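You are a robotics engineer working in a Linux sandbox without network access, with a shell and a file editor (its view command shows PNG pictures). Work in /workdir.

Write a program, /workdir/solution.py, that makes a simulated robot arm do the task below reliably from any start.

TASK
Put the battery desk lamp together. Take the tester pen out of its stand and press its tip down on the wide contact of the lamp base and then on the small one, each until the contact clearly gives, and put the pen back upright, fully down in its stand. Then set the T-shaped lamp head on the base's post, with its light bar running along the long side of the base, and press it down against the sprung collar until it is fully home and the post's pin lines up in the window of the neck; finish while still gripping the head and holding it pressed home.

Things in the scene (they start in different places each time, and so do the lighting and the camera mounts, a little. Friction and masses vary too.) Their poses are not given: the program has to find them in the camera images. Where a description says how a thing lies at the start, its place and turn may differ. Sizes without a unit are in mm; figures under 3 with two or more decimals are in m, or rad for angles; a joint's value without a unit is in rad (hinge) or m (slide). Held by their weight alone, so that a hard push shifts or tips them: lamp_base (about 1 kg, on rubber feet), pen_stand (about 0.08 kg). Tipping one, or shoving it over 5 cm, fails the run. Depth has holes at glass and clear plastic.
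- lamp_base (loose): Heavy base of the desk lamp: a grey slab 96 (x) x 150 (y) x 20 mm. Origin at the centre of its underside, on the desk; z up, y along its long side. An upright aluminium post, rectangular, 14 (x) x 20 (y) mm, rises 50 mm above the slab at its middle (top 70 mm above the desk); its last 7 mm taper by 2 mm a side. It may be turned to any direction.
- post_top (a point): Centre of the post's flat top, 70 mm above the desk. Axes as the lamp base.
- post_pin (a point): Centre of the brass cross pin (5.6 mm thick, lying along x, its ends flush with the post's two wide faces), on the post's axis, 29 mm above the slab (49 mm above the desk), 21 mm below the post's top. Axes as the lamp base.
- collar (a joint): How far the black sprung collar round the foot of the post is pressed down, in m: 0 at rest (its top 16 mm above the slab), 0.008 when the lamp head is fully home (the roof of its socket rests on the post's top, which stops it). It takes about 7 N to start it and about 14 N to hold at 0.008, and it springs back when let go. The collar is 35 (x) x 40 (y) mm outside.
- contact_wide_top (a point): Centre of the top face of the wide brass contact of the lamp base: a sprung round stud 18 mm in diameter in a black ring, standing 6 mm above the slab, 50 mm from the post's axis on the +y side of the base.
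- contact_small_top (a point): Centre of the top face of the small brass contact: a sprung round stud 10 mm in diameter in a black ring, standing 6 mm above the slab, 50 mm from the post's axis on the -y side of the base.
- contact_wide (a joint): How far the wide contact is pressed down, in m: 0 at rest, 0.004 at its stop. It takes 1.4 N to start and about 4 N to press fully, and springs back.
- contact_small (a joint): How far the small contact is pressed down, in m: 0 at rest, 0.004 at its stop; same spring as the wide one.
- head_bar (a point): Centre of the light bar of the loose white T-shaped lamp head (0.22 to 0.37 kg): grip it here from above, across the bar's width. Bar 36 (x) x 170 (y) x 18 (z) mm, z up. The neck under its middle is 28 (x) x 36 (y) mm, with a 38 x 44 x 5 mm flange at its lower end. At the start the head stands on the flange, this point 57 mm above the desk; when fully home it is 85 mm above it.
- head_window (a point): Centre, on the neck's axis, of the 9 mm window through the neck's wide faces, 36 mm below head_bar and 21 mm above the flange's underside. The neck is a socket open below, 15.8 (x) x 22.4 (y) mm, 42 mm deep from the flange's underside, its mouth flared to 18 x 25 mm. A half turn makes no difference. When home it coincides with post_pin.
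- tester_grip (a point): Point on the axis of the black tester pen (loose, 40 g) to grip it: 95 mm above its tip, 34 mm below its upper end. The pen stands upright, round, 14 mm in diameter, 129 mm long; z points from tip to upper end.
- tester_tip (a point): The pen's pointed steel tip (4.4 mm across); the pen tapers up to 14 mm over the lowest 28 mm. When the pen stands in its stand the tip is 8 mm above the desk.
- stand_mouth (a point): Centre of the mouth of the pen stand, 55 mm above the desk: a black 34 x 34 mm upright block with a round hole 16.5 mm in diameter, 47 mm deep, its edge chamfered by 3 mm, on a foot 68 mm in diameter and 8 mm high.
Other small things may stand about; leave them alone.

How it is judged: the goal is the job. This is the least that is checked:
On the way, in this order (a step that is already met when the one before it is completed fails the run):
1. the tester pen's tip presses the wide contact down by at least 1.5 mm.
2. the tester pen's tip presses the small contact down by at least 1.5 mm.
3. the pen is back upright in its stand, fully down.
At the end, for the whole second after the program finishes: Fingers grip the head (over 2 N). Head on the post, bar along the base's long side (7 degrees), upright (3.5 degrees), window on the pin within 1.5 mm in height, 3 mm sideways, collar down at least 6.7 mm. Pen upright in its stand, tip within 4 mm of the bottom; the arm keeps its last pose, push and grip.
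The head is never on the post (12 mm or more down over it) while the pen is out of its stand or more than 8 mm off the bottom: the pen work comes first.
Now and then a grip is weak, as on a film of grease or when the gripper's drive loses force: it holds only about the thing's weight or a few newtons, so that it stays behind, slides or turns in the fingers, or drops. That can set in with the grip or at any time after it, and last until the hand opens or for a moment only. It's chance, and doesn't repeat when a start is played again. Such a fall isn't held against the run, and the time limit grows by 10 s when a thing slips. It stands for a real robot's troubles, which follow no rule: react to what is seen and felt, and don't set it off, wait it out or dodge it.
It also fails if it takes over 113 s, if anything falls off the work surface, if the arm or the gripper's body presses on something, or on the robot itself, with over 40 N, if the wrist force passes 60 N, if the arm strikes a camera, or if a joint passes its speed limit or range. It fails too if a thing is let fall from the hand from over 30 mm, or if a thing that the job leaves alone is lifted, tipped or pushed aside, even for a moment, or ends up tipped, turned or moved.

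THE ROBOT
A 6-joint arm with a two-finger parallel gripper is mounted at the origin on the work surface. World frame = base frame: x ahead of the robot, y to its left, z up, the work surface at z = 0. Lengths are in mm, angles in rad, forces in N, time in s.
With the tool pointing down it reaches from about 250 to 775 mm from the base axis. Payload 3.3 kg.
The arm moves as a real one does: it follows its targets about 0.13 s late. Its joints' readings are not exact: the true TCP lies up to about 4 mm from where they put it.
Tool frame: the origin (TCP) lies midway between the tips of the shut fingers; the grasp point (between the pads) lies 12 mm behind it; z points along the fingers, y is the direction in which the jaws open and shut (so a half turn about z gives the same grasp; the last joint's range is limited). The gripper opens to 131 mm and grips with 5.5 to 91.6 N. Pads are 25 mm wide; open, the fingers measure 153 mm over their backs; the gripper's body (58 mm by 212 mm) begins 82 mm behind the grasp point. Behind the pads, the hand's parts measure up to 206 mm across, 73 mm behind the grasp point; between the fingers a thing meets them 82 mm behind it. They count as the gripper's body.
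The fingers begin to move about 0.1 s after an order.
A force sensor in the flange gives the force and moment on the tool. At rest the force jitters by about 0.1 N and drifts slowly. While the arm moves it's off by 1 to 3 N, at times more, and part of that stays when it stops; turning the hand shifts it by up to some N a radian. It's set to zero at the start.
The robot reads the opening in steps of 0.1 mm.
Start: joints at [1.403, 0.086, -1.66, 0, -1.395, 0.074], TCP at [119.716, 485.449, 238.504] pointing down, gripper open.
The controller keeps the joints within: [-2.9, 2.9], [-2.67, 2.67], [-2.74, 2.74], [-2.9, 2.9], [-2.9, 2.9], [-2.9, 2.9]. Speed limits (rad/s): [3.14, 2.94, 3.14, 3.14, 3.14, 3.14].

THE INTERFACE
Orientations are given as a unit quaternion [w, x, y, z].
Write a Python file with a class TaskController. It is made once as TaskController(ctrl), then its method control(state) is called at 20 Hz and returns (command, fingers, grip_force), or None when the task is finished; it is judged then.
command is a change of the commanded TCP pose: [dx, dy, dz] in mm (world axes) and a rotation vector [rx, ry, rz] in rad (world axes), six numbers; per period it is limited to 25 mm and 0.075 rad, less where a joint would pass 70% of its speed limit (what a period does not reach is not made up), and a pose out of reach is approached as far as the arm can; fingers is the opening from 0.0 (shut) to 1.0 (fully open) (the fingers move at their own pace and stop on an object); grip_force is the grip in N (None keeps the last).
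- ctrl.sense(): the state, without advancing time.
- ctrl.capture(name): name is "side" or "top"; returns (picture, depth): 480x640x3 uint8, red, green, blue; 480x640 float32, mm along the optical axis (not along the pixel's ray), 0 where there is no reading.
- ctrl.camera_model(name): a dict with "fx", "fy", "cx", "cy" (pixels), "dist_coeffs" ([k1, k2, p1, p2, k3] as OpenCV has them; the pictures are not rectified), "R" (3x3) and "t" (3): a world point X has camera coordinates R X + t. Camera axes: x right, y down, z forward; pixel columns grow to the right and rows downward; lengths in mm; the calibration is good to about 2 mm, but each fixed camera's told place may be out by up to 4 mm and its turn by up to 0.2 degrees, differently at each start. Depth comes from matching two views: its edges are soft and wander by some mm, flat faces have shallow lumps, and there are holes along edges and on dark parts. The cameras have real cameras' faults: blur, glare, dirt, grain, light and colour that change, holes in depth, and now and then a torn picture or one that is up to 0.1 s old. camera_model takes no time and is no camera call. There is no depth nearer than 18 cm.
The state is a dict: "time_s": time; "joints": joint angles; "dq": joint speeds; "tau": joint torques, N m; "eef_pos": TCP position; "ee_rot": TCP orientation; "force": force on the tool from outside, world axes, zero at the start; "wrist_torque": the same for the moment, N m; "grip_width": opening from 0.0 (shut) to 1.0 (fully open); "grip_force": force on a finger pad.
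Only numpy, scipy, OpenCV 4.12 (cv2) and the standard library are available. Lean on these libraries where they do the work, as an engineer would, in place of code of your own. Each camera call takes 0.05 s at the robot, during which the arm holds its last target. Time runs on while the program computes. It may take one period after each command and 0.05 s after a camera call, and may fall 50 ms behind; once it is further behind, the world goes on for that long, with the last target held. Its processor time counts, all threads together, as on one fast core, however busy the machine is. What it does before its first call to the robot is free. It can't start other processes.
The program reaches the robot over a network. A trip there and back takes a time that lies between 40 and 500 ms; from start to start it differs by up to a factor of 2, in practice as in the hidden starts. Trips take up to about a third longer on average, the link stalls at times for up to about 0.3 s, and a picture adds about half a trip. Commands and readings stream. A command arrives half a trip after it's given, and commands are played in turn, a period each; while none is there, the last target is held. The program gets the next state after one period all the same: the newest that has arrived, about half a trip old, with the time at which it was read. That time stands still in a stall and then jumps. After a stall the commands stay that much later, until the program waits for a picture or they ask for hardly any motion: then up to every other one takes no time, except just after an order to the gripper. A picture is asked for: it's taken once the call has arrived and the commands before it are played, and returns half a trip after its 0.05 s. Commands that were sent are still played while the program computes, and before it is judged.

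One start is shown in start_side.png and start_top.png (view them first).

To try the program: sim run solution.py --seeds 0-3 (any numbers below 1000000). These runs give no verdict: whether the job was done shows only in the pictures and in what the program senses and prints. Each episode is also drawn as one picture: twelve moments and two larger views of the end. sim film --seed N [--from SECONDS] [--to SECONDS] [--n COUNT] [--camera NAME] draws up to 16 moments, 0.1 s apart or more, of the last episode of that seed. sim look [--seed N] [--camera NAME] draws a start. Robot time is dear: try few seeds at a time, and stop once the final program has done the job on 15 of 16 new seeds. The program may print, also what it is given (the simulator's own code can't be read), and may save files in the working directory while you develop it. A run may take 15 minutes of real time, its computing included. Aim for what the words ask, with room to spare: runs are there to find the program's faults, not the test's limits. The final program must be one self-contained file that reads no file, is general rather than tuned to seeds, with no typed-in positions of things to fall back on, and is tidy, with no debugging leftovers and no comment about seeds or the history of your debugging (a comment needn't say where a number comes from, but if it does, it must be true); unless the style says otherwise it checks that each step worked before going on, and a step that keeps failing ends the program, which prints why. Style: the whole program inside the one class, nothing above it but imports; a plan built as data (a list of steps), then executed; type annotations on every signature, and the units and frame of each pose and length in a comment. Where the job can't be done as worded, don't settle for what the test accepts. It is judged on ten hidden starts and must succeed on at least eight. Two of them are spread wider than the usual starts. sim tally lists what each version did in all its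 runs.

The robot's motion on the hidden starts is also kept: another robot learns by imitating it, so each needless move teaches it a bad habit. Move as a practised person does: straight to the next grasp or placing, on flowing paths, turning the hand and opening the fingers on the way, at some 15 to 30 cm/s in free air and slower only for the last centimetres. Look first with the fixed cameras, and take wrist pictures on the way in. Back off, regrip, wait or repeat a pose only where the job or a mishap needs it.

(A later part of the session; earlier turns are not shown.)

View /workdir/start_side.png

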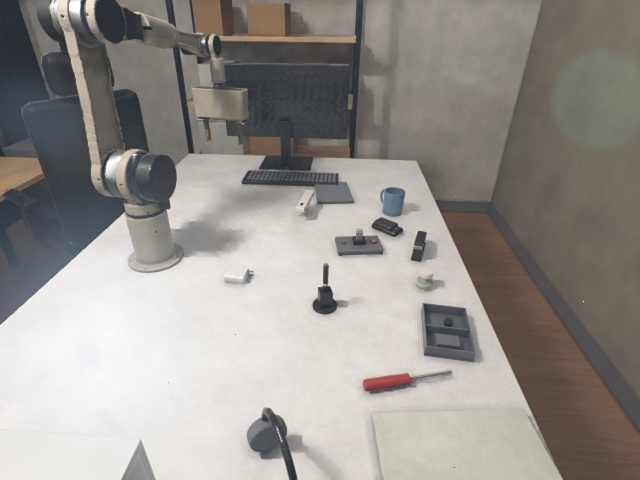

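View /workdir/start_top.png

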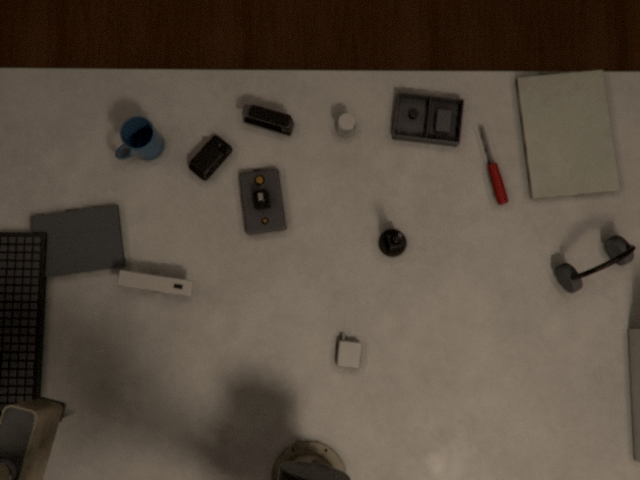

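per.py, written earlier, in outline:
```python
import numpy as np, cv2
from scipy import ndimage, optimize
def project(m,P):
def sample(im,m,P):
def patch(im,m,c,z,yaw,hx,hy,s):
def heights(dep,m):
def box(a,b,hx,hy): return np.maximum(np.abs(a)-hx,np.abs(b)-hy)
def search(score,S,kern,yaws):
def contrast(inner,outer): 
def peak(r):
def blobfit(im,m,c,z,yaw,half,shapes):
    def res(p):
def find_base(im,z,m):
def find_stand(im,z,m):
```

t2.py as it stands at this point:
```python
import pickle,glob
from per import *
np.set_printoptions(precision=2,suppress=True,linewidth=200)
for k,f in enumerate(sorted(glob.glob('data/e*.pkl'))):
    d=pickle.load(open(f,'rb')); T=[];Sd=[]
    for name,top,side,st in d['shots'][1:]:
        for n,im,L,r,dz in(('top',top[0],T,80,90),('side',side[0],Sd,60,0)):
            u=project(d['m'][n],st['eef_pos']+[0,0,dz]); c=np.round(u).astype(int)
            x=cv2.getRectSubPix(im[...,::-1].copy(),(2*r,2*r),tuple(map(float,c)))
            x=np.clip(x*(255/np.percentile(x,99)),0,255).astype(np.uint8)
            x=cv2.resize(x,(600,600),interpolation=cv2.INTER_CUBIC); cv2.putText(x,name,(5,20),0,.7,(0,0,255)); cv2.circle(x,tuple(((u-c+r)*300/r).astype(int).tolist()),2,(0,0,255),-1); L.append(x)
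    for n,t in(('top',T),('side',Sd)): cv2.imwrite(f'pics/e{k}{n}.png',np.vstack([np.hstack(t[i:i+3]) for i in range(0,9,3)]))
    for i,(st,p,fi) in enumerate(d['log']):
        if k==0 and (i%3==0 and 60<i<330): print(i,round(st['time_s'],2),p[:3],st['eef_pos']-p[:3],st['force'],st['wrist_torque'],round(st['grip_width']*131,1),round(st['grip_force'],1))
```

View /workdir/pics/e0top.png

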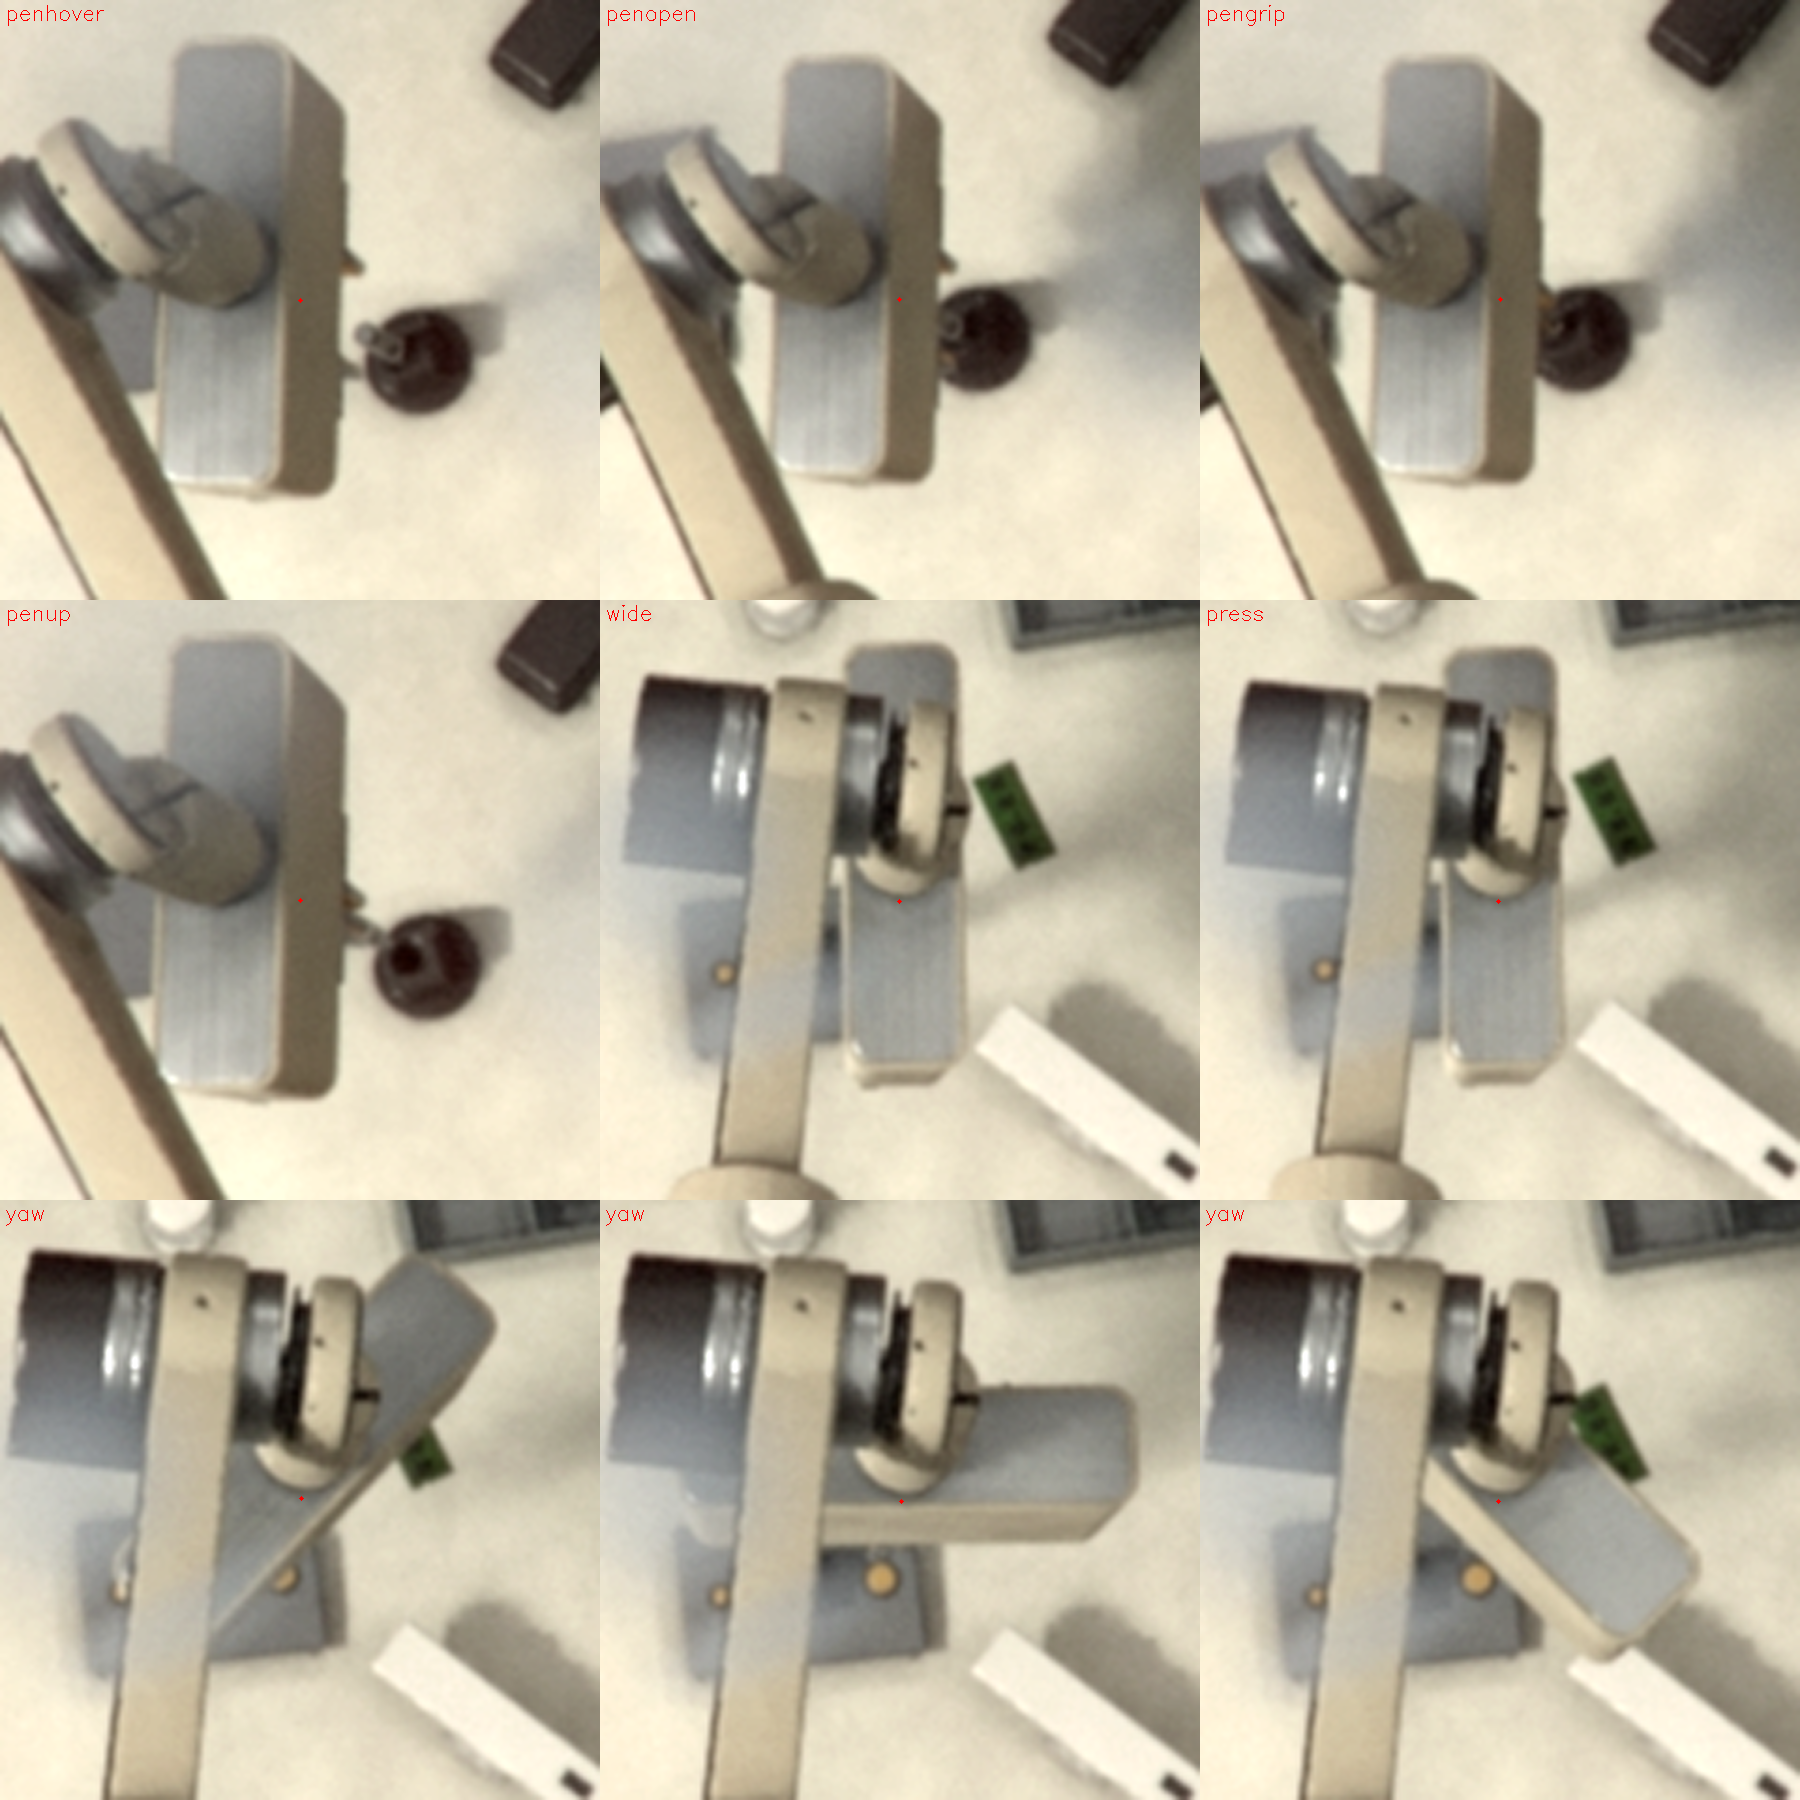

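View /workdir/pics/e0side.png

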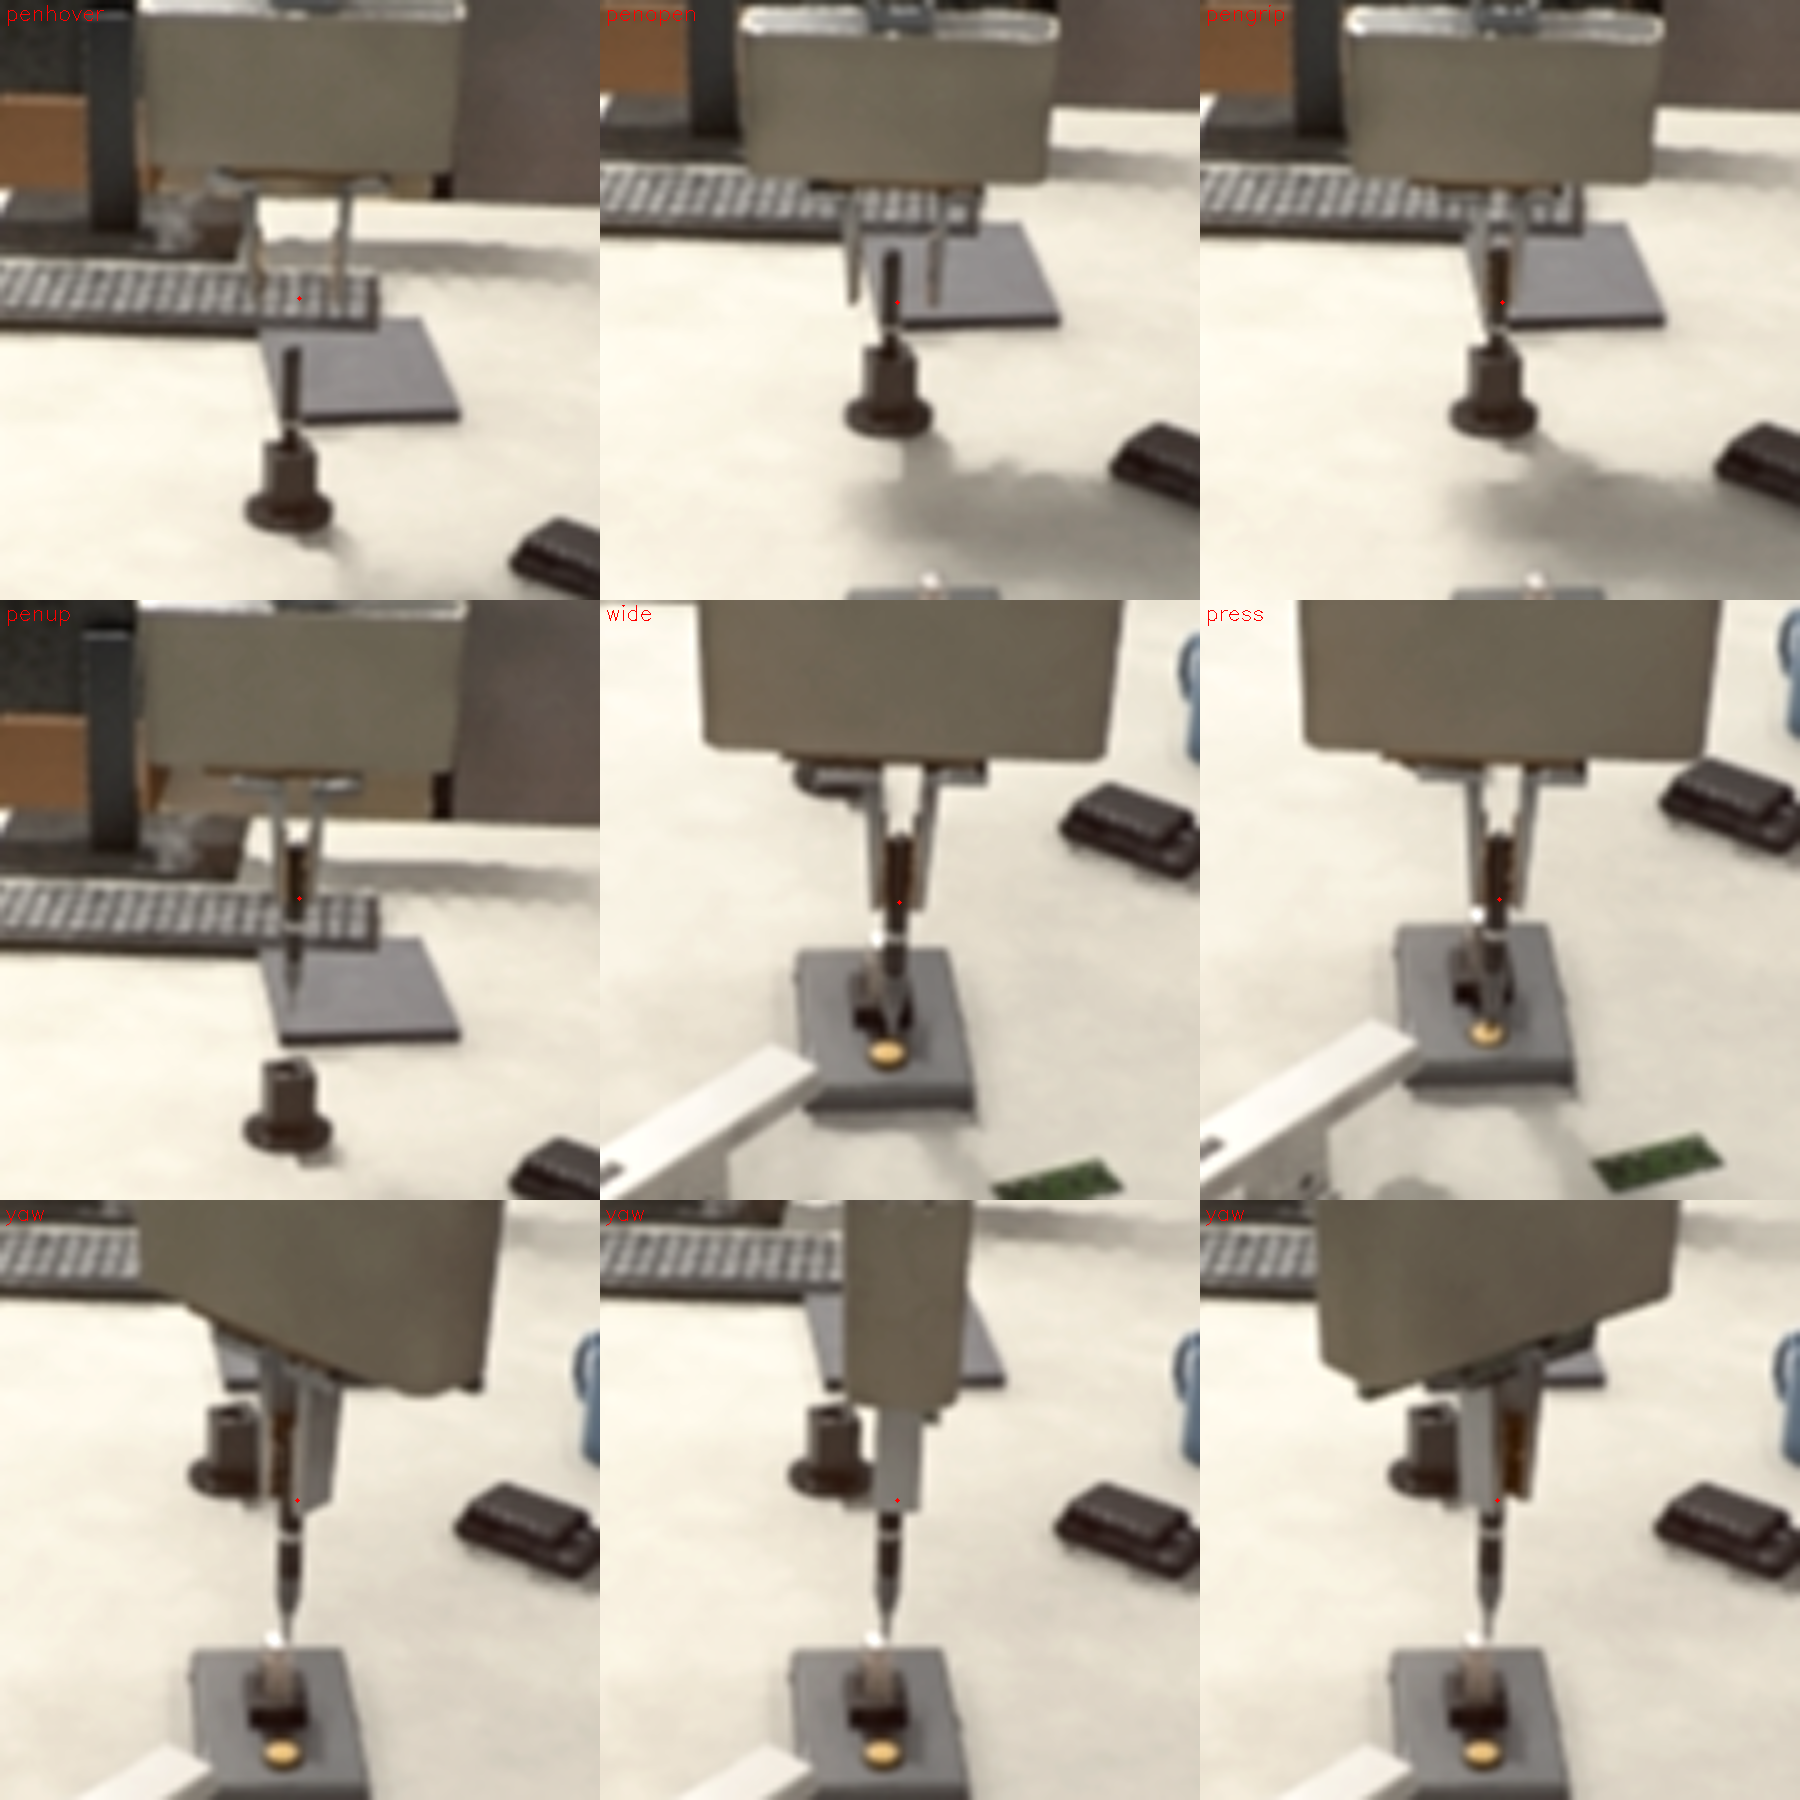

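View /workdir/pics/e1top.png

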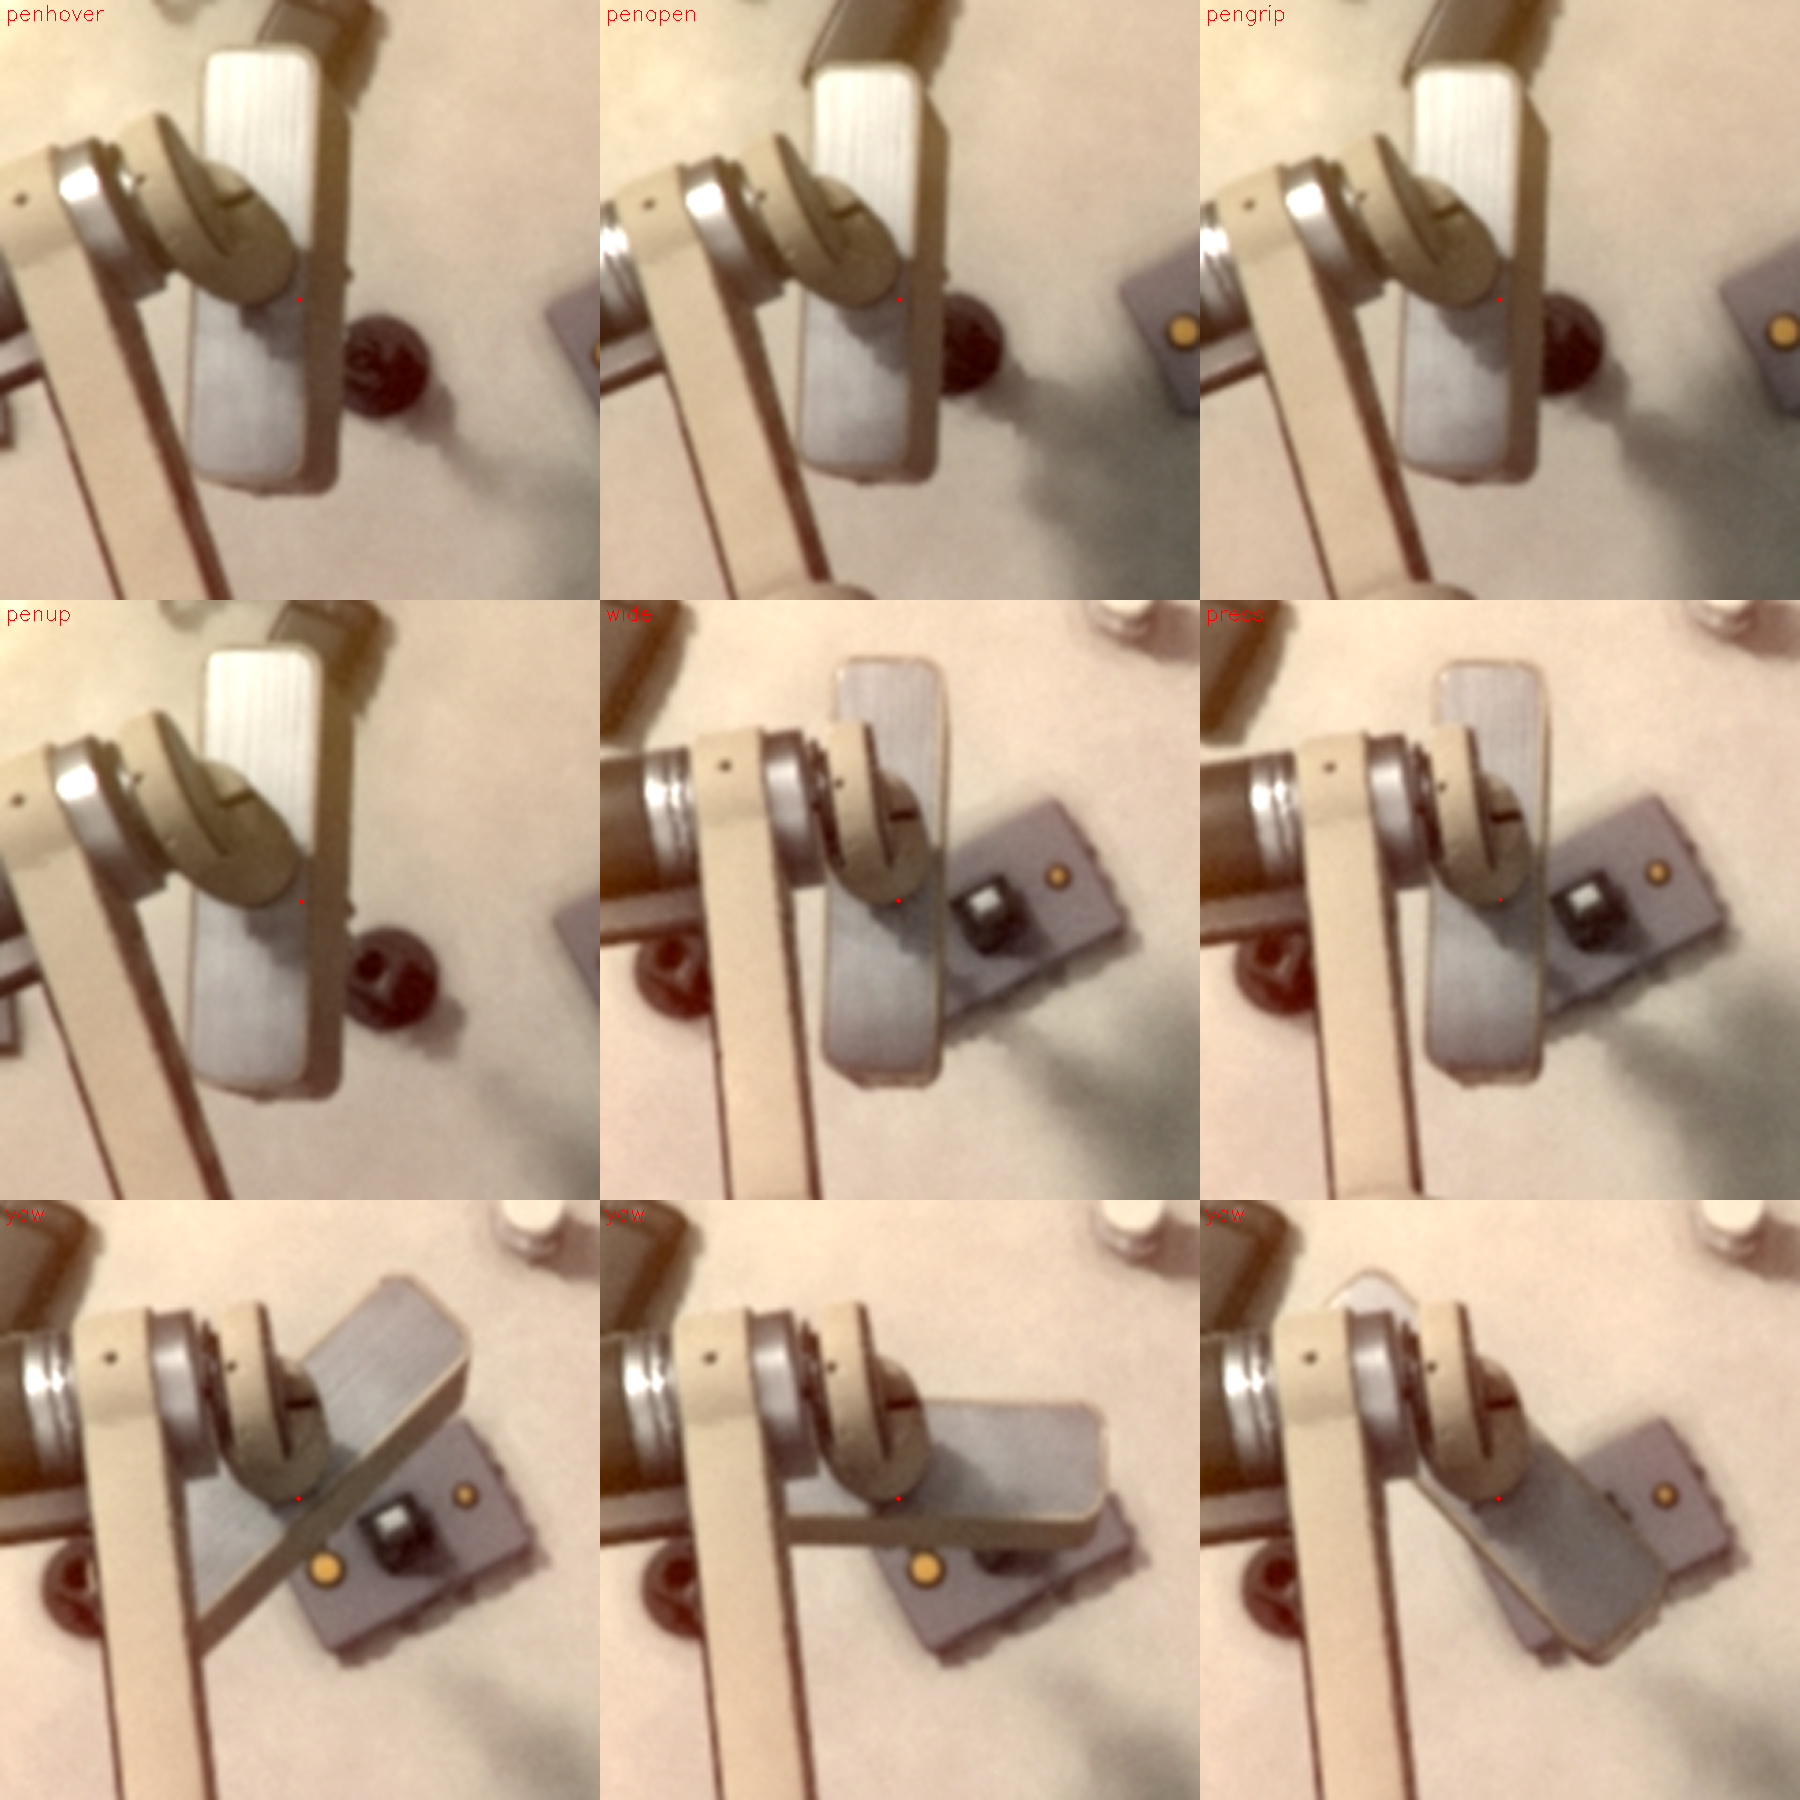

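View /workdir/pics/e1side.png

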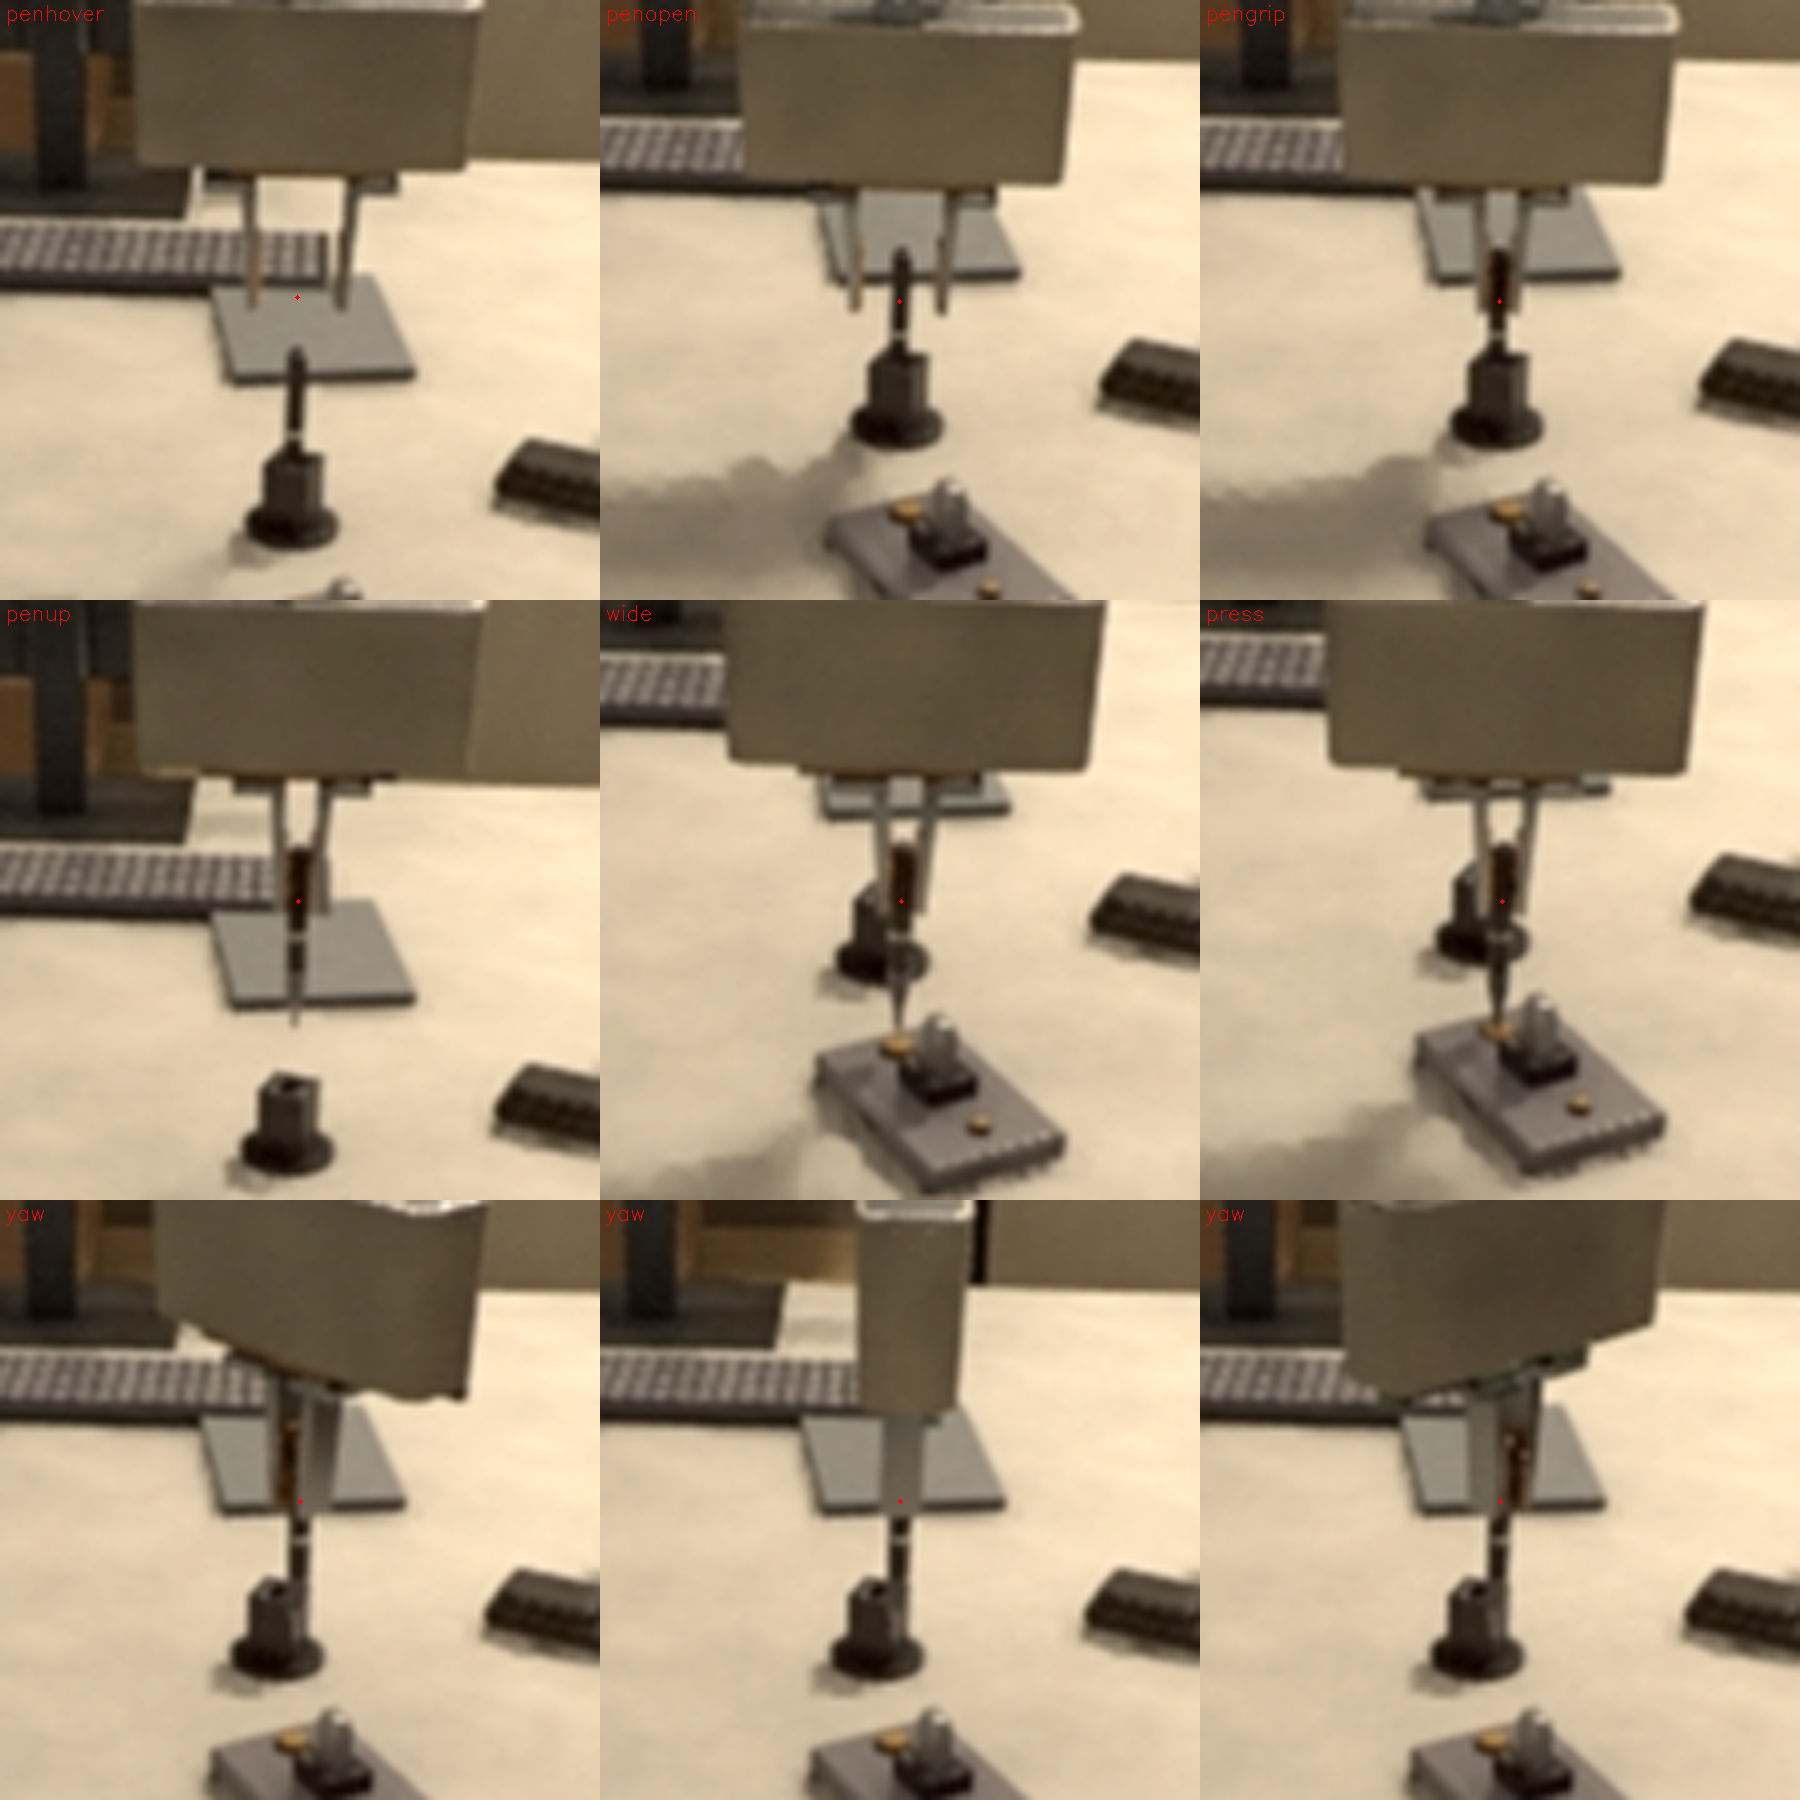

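```bash
cd /workdir; cat > t3.py <<'E'
import pickle,glob
from per import *
from scipy.spatial.transform import Rotation as Rot
np.set_printoptions(precision=2,suppress=True,linewidth=200)
T=[]
for k,f in enumerate(sorted(glob.glob('data/e*.pkl'))):
    d=pickle.load(open(f,'rb')); m=d['m']['top']; row=[]
    for name,top,side,st in d['shots'][1:]:
        R=Rot.from_quat(st['ee_rot'],scalar_first=True).as_matrix(); y=np.arctan2(R[1,0],R[0,0]); p=st['eef_pos']
        h=patch(heights(top[1],m),m,p,p[2]+185,y,15,90,2.)-p[2]
        print(name,np.median(h[:,:12]),np.median(h[:,-12:]))
        if name in('pengrip','press'):continue
        x=patch(top[0][...,::-1].copy(),m,p,p[2]+185,y+np.pi/2,130,55,.4)
        x=np.clip(x*(255/np.percentile(x,99)),0,255).astype(np.uint8)
        for a in(-106,106):
            for b in(-29,29): cv2.circle(x,(int((b+55)/.4),int((a+130)/.4)),2,(0,0,255),-1)
        row.append(x)
    T.append(np.hstack(row))
    L=d['log']; i=max(range(len(L)),key=lambda i:L[i][0]['force'][2])
    for st,p,fi in L[i-38:i+10:2]: print(round(st['time_s'],2),p[2].round(2),st['eef_pos'],st['force'],st['wrist_torque'])
cv2.imwrite('pics/g.png',np.vstack(T))
E
python3 t3.py
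```

View /workdir/pics/g.png

```text
penhover 204.02191607623314 202.21962420611595
penopen 200.61929694500367 205.22618476238648
pengrip 201.47292753478547 205.59322782775422
penup 203.0842115382815 202.88912792011743
wide 336.82181302755527 203.11862699239902
press 330.88107592173174 201.12497240610674
yaw 200.9322116547164 395.4849002533492
yaw 203.15116040584516 380.4726936089702
yaw 201.96847421309357 383.9982898869217
19.56 112.4 [557.16 -96.8  114.07] [-1.75  0.26  0.02] [0.01 0.08 0.01]
19.65 112.0 [557.17 -96.81 113.72] [-2.03  0.5   1.29] [ 0.01  0.08 -0.01]
19.76 111.6 [557.25 -96.82 113.46] [-2.22  0.45  1.21] [0.01 0.15 0.01]
19.86 111.2 [557.26 -96.81 113.04] [-2.24  0.24  1.8 ] [0.01 0.15 0.01]
19.96 110.8 [557.27 -96.81 112.62] [-2.27  0.36  2.31] [0.   0.13 0.  ]
20.06 110.4 [557.24 -96.81 112.19] [-2.01  0.27  2.22] [-0.    0.13 -0.  ]
20.16 110.0 [557.23 -96.81 111.77] [-2.05  0.4   2.51] [-0.01  0.16  0.01]
20.26 109.6 [557.25 -96.82 111.38] [-2.12  0.5   2.84] [0.   0.14 0.02]
20.35 109.2 [557.25 -96.8  111.  ] [-2.32  0.29  2.94] [0.   0.15 0.01]
20.46 108.8 [557.25 -96.8  110.58] [-2.2   0.24  3.19] [ 0.    0.14 -0.02]
20.56 108.4 [557.27 -96.8  110.18] [-2.    0.18  3.47] [-0.01  0.13 -0.  ]
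20.65 108.0 [557.26 -96.8  109.81] [-1.97  0.29  3.73] [ 0.01  0.14 -0.  ]
20.76 107.6 [557.35 -96.81 109.52] [-2.06  0.26  6.31] [-0.    0.2   0.01]
20.86 107.6 [557.48 -96.85 109.43] [-2.64  0.12  8.04] [-0.01  0.33 -0.  ]
20.96 107.6 [557.61 -96.85 109.33] [-3.04  0.33  9.61] [ 0.01  0.44 -0.01]
21.06 107.6 [557.72 -96.88 109.26] [-3.52  0.21 10.92] [0.01 0.52 0.01]
21.69 109.12 [557.76 -96.91 109.24] [-3.71  0.5  11.15] [ 0.01  0.58 -0.01]
21.8 113.33 [557.77 -96.89 109.23] [-3.55  0.37 10.98] [-0.01  0.57 -0.01]
21.9 119.69 [557.77 -96.87 109.23] [-3.74  0.57 10.93] [0.   0.59 0.01]
22.0 127.67 [557.76 -96.88 109.24] [-3.8   0.5  11.19] [ 0.01  0.57 -0.  ]
22.1 136.71 [556.85 -96.78 109.43] [-1.13 -0.01  6.66] [-0.01 -0.22  0.01]
22.2 146.3 [554.9  -96.54 112.79] [-1.96  0.53 -0.15] [ 0.   -0.03  0.01]
22.3 155.89 [554.7  -96.55 121.53] [-1.89  1.02 -1.16] [-0.01  0.07  0.01]
22.39 164.93 [556.08 -96.67 132.03] [-2.53  0.97 -1.1 ] [0.01 0.05 0.01]
penhover 198.38286830089044 200.93958521983575
penopen 199.57764016683876 199.74379312094032
pengrip 198.25827396804561 198.67868412429561
penup 197.8820471226526 200.95246643417605
wide 202.5510345994888 201.45485845202785
press 200.37664131891344 198.83315377008532
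yaw 201.14597846486083 387.4851508281421
yaw 200.34705211506474 382.96304942951787
yaw 200.19166366349975 371.2126750160388
19.08 112.8 [551.78  58.84 114.83] [-0.3  -0.01 -0.39] [-0.01  0.01  0.01]
19.18 112.4 [551.78  58.86 114.43] [-0.56 -0.24 -0.36] [-0.    0.    0.01]
19.28 112.0 [551.79  58.84 114.04] [-0.46 -0.08 -0.33] [-0.    0.01  0.01]
19.38 111.6 [551.82  58.83 113.69] [-0.53 -0.16  0.96] [0.   0.07 0.02]
19.48 111.2 [551.87  58.86 113.43] [-0.59 -0.13  1.09] [-0.01  0.07 -0.  ]
19.58 110.8 [551.88  58.86 113.  ] [-0.52  0.09  1.28] [-0.    0.07 -0.01]
19.68 110.4 [551.87  58.86 112.58] [-0.43  0.21  2.04] [-0.01  0.09  0.  ]
19.78 110.0 [551.87  58.87 112.16] [-0.34 -0.34  1.99] [-0.03  0.08 -0.  ]
19.88 109.6 [551.86  58.86 111.75] [-0.43  0.25  2.21] [-0.01  0.07 -0.01]
19.98 109.2 [551.88  58.88 111.37] [-0.72  0.5   2.74] [-0.01  0.07 -0.01]
20.08 108.8 [551.87  58.88 110.97] [-0.75  0.48  3.02] [-0.01  0.1   0.  ]
20.18 108.4 [551.86  58.87 110.55] [-0.68 -0.21  2.93] [ 0.01  0.08 -0.01]
20.28 108.0 [551.86  58.85 110.14] [-0.59  0.06  3.13] [-0.01  0.1  -0.  ]
20.38 107.6 [551.89  58.86 109.76] [-0.9   0.13  3.17] [0.01 0.1  0.01]
20.48 107.4 [551.95  58.88 109.52] [-1.26  0.12  6.37] [-0.01  0.2   0.01]
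20.58 107.4 [552.14  58.91 109.44] [-1.17  0.16  7.99] [0.   0.28 0.  ]
20.68 107.4 [552.31  58.93 109.36] [-1.67 -0.02  9.59] [-0.03  0.38  0.02]
20.78 107.79 [552.46  58.95 109.26] [-2.06 -0.27 11.28] [-0.04  0.45  0.01]
21.65 110.73 [552.54  58.97 109.23] [-2.22 -0.13 11.36] [-0.02  0.5  -0.  ]
21.75 116.1 [552.54  58.99 109.22] [-2.18  0.18 11.77] [-0.04  0.5   0.  ]
21.85 123.35 [552.54  58.97 109.23] [-1.94 -0.01 11.63] [-0.02  0.51  0.02]
21.95 131.95 [552.53  58.98 109.22] [-2.11  0.06 11.7 ] [-0.03  0.5   0.  ]
22.05 141.36 [552.16  58.91 109.24] [-0.31  0.4  10.58] [ 0.02  0.17 -0.  ]
22.15 151.04 [550.17  58.57 111.03] [ 0.35 -0.29  0.99] [ 0.03 -0.16 -0.02]
```

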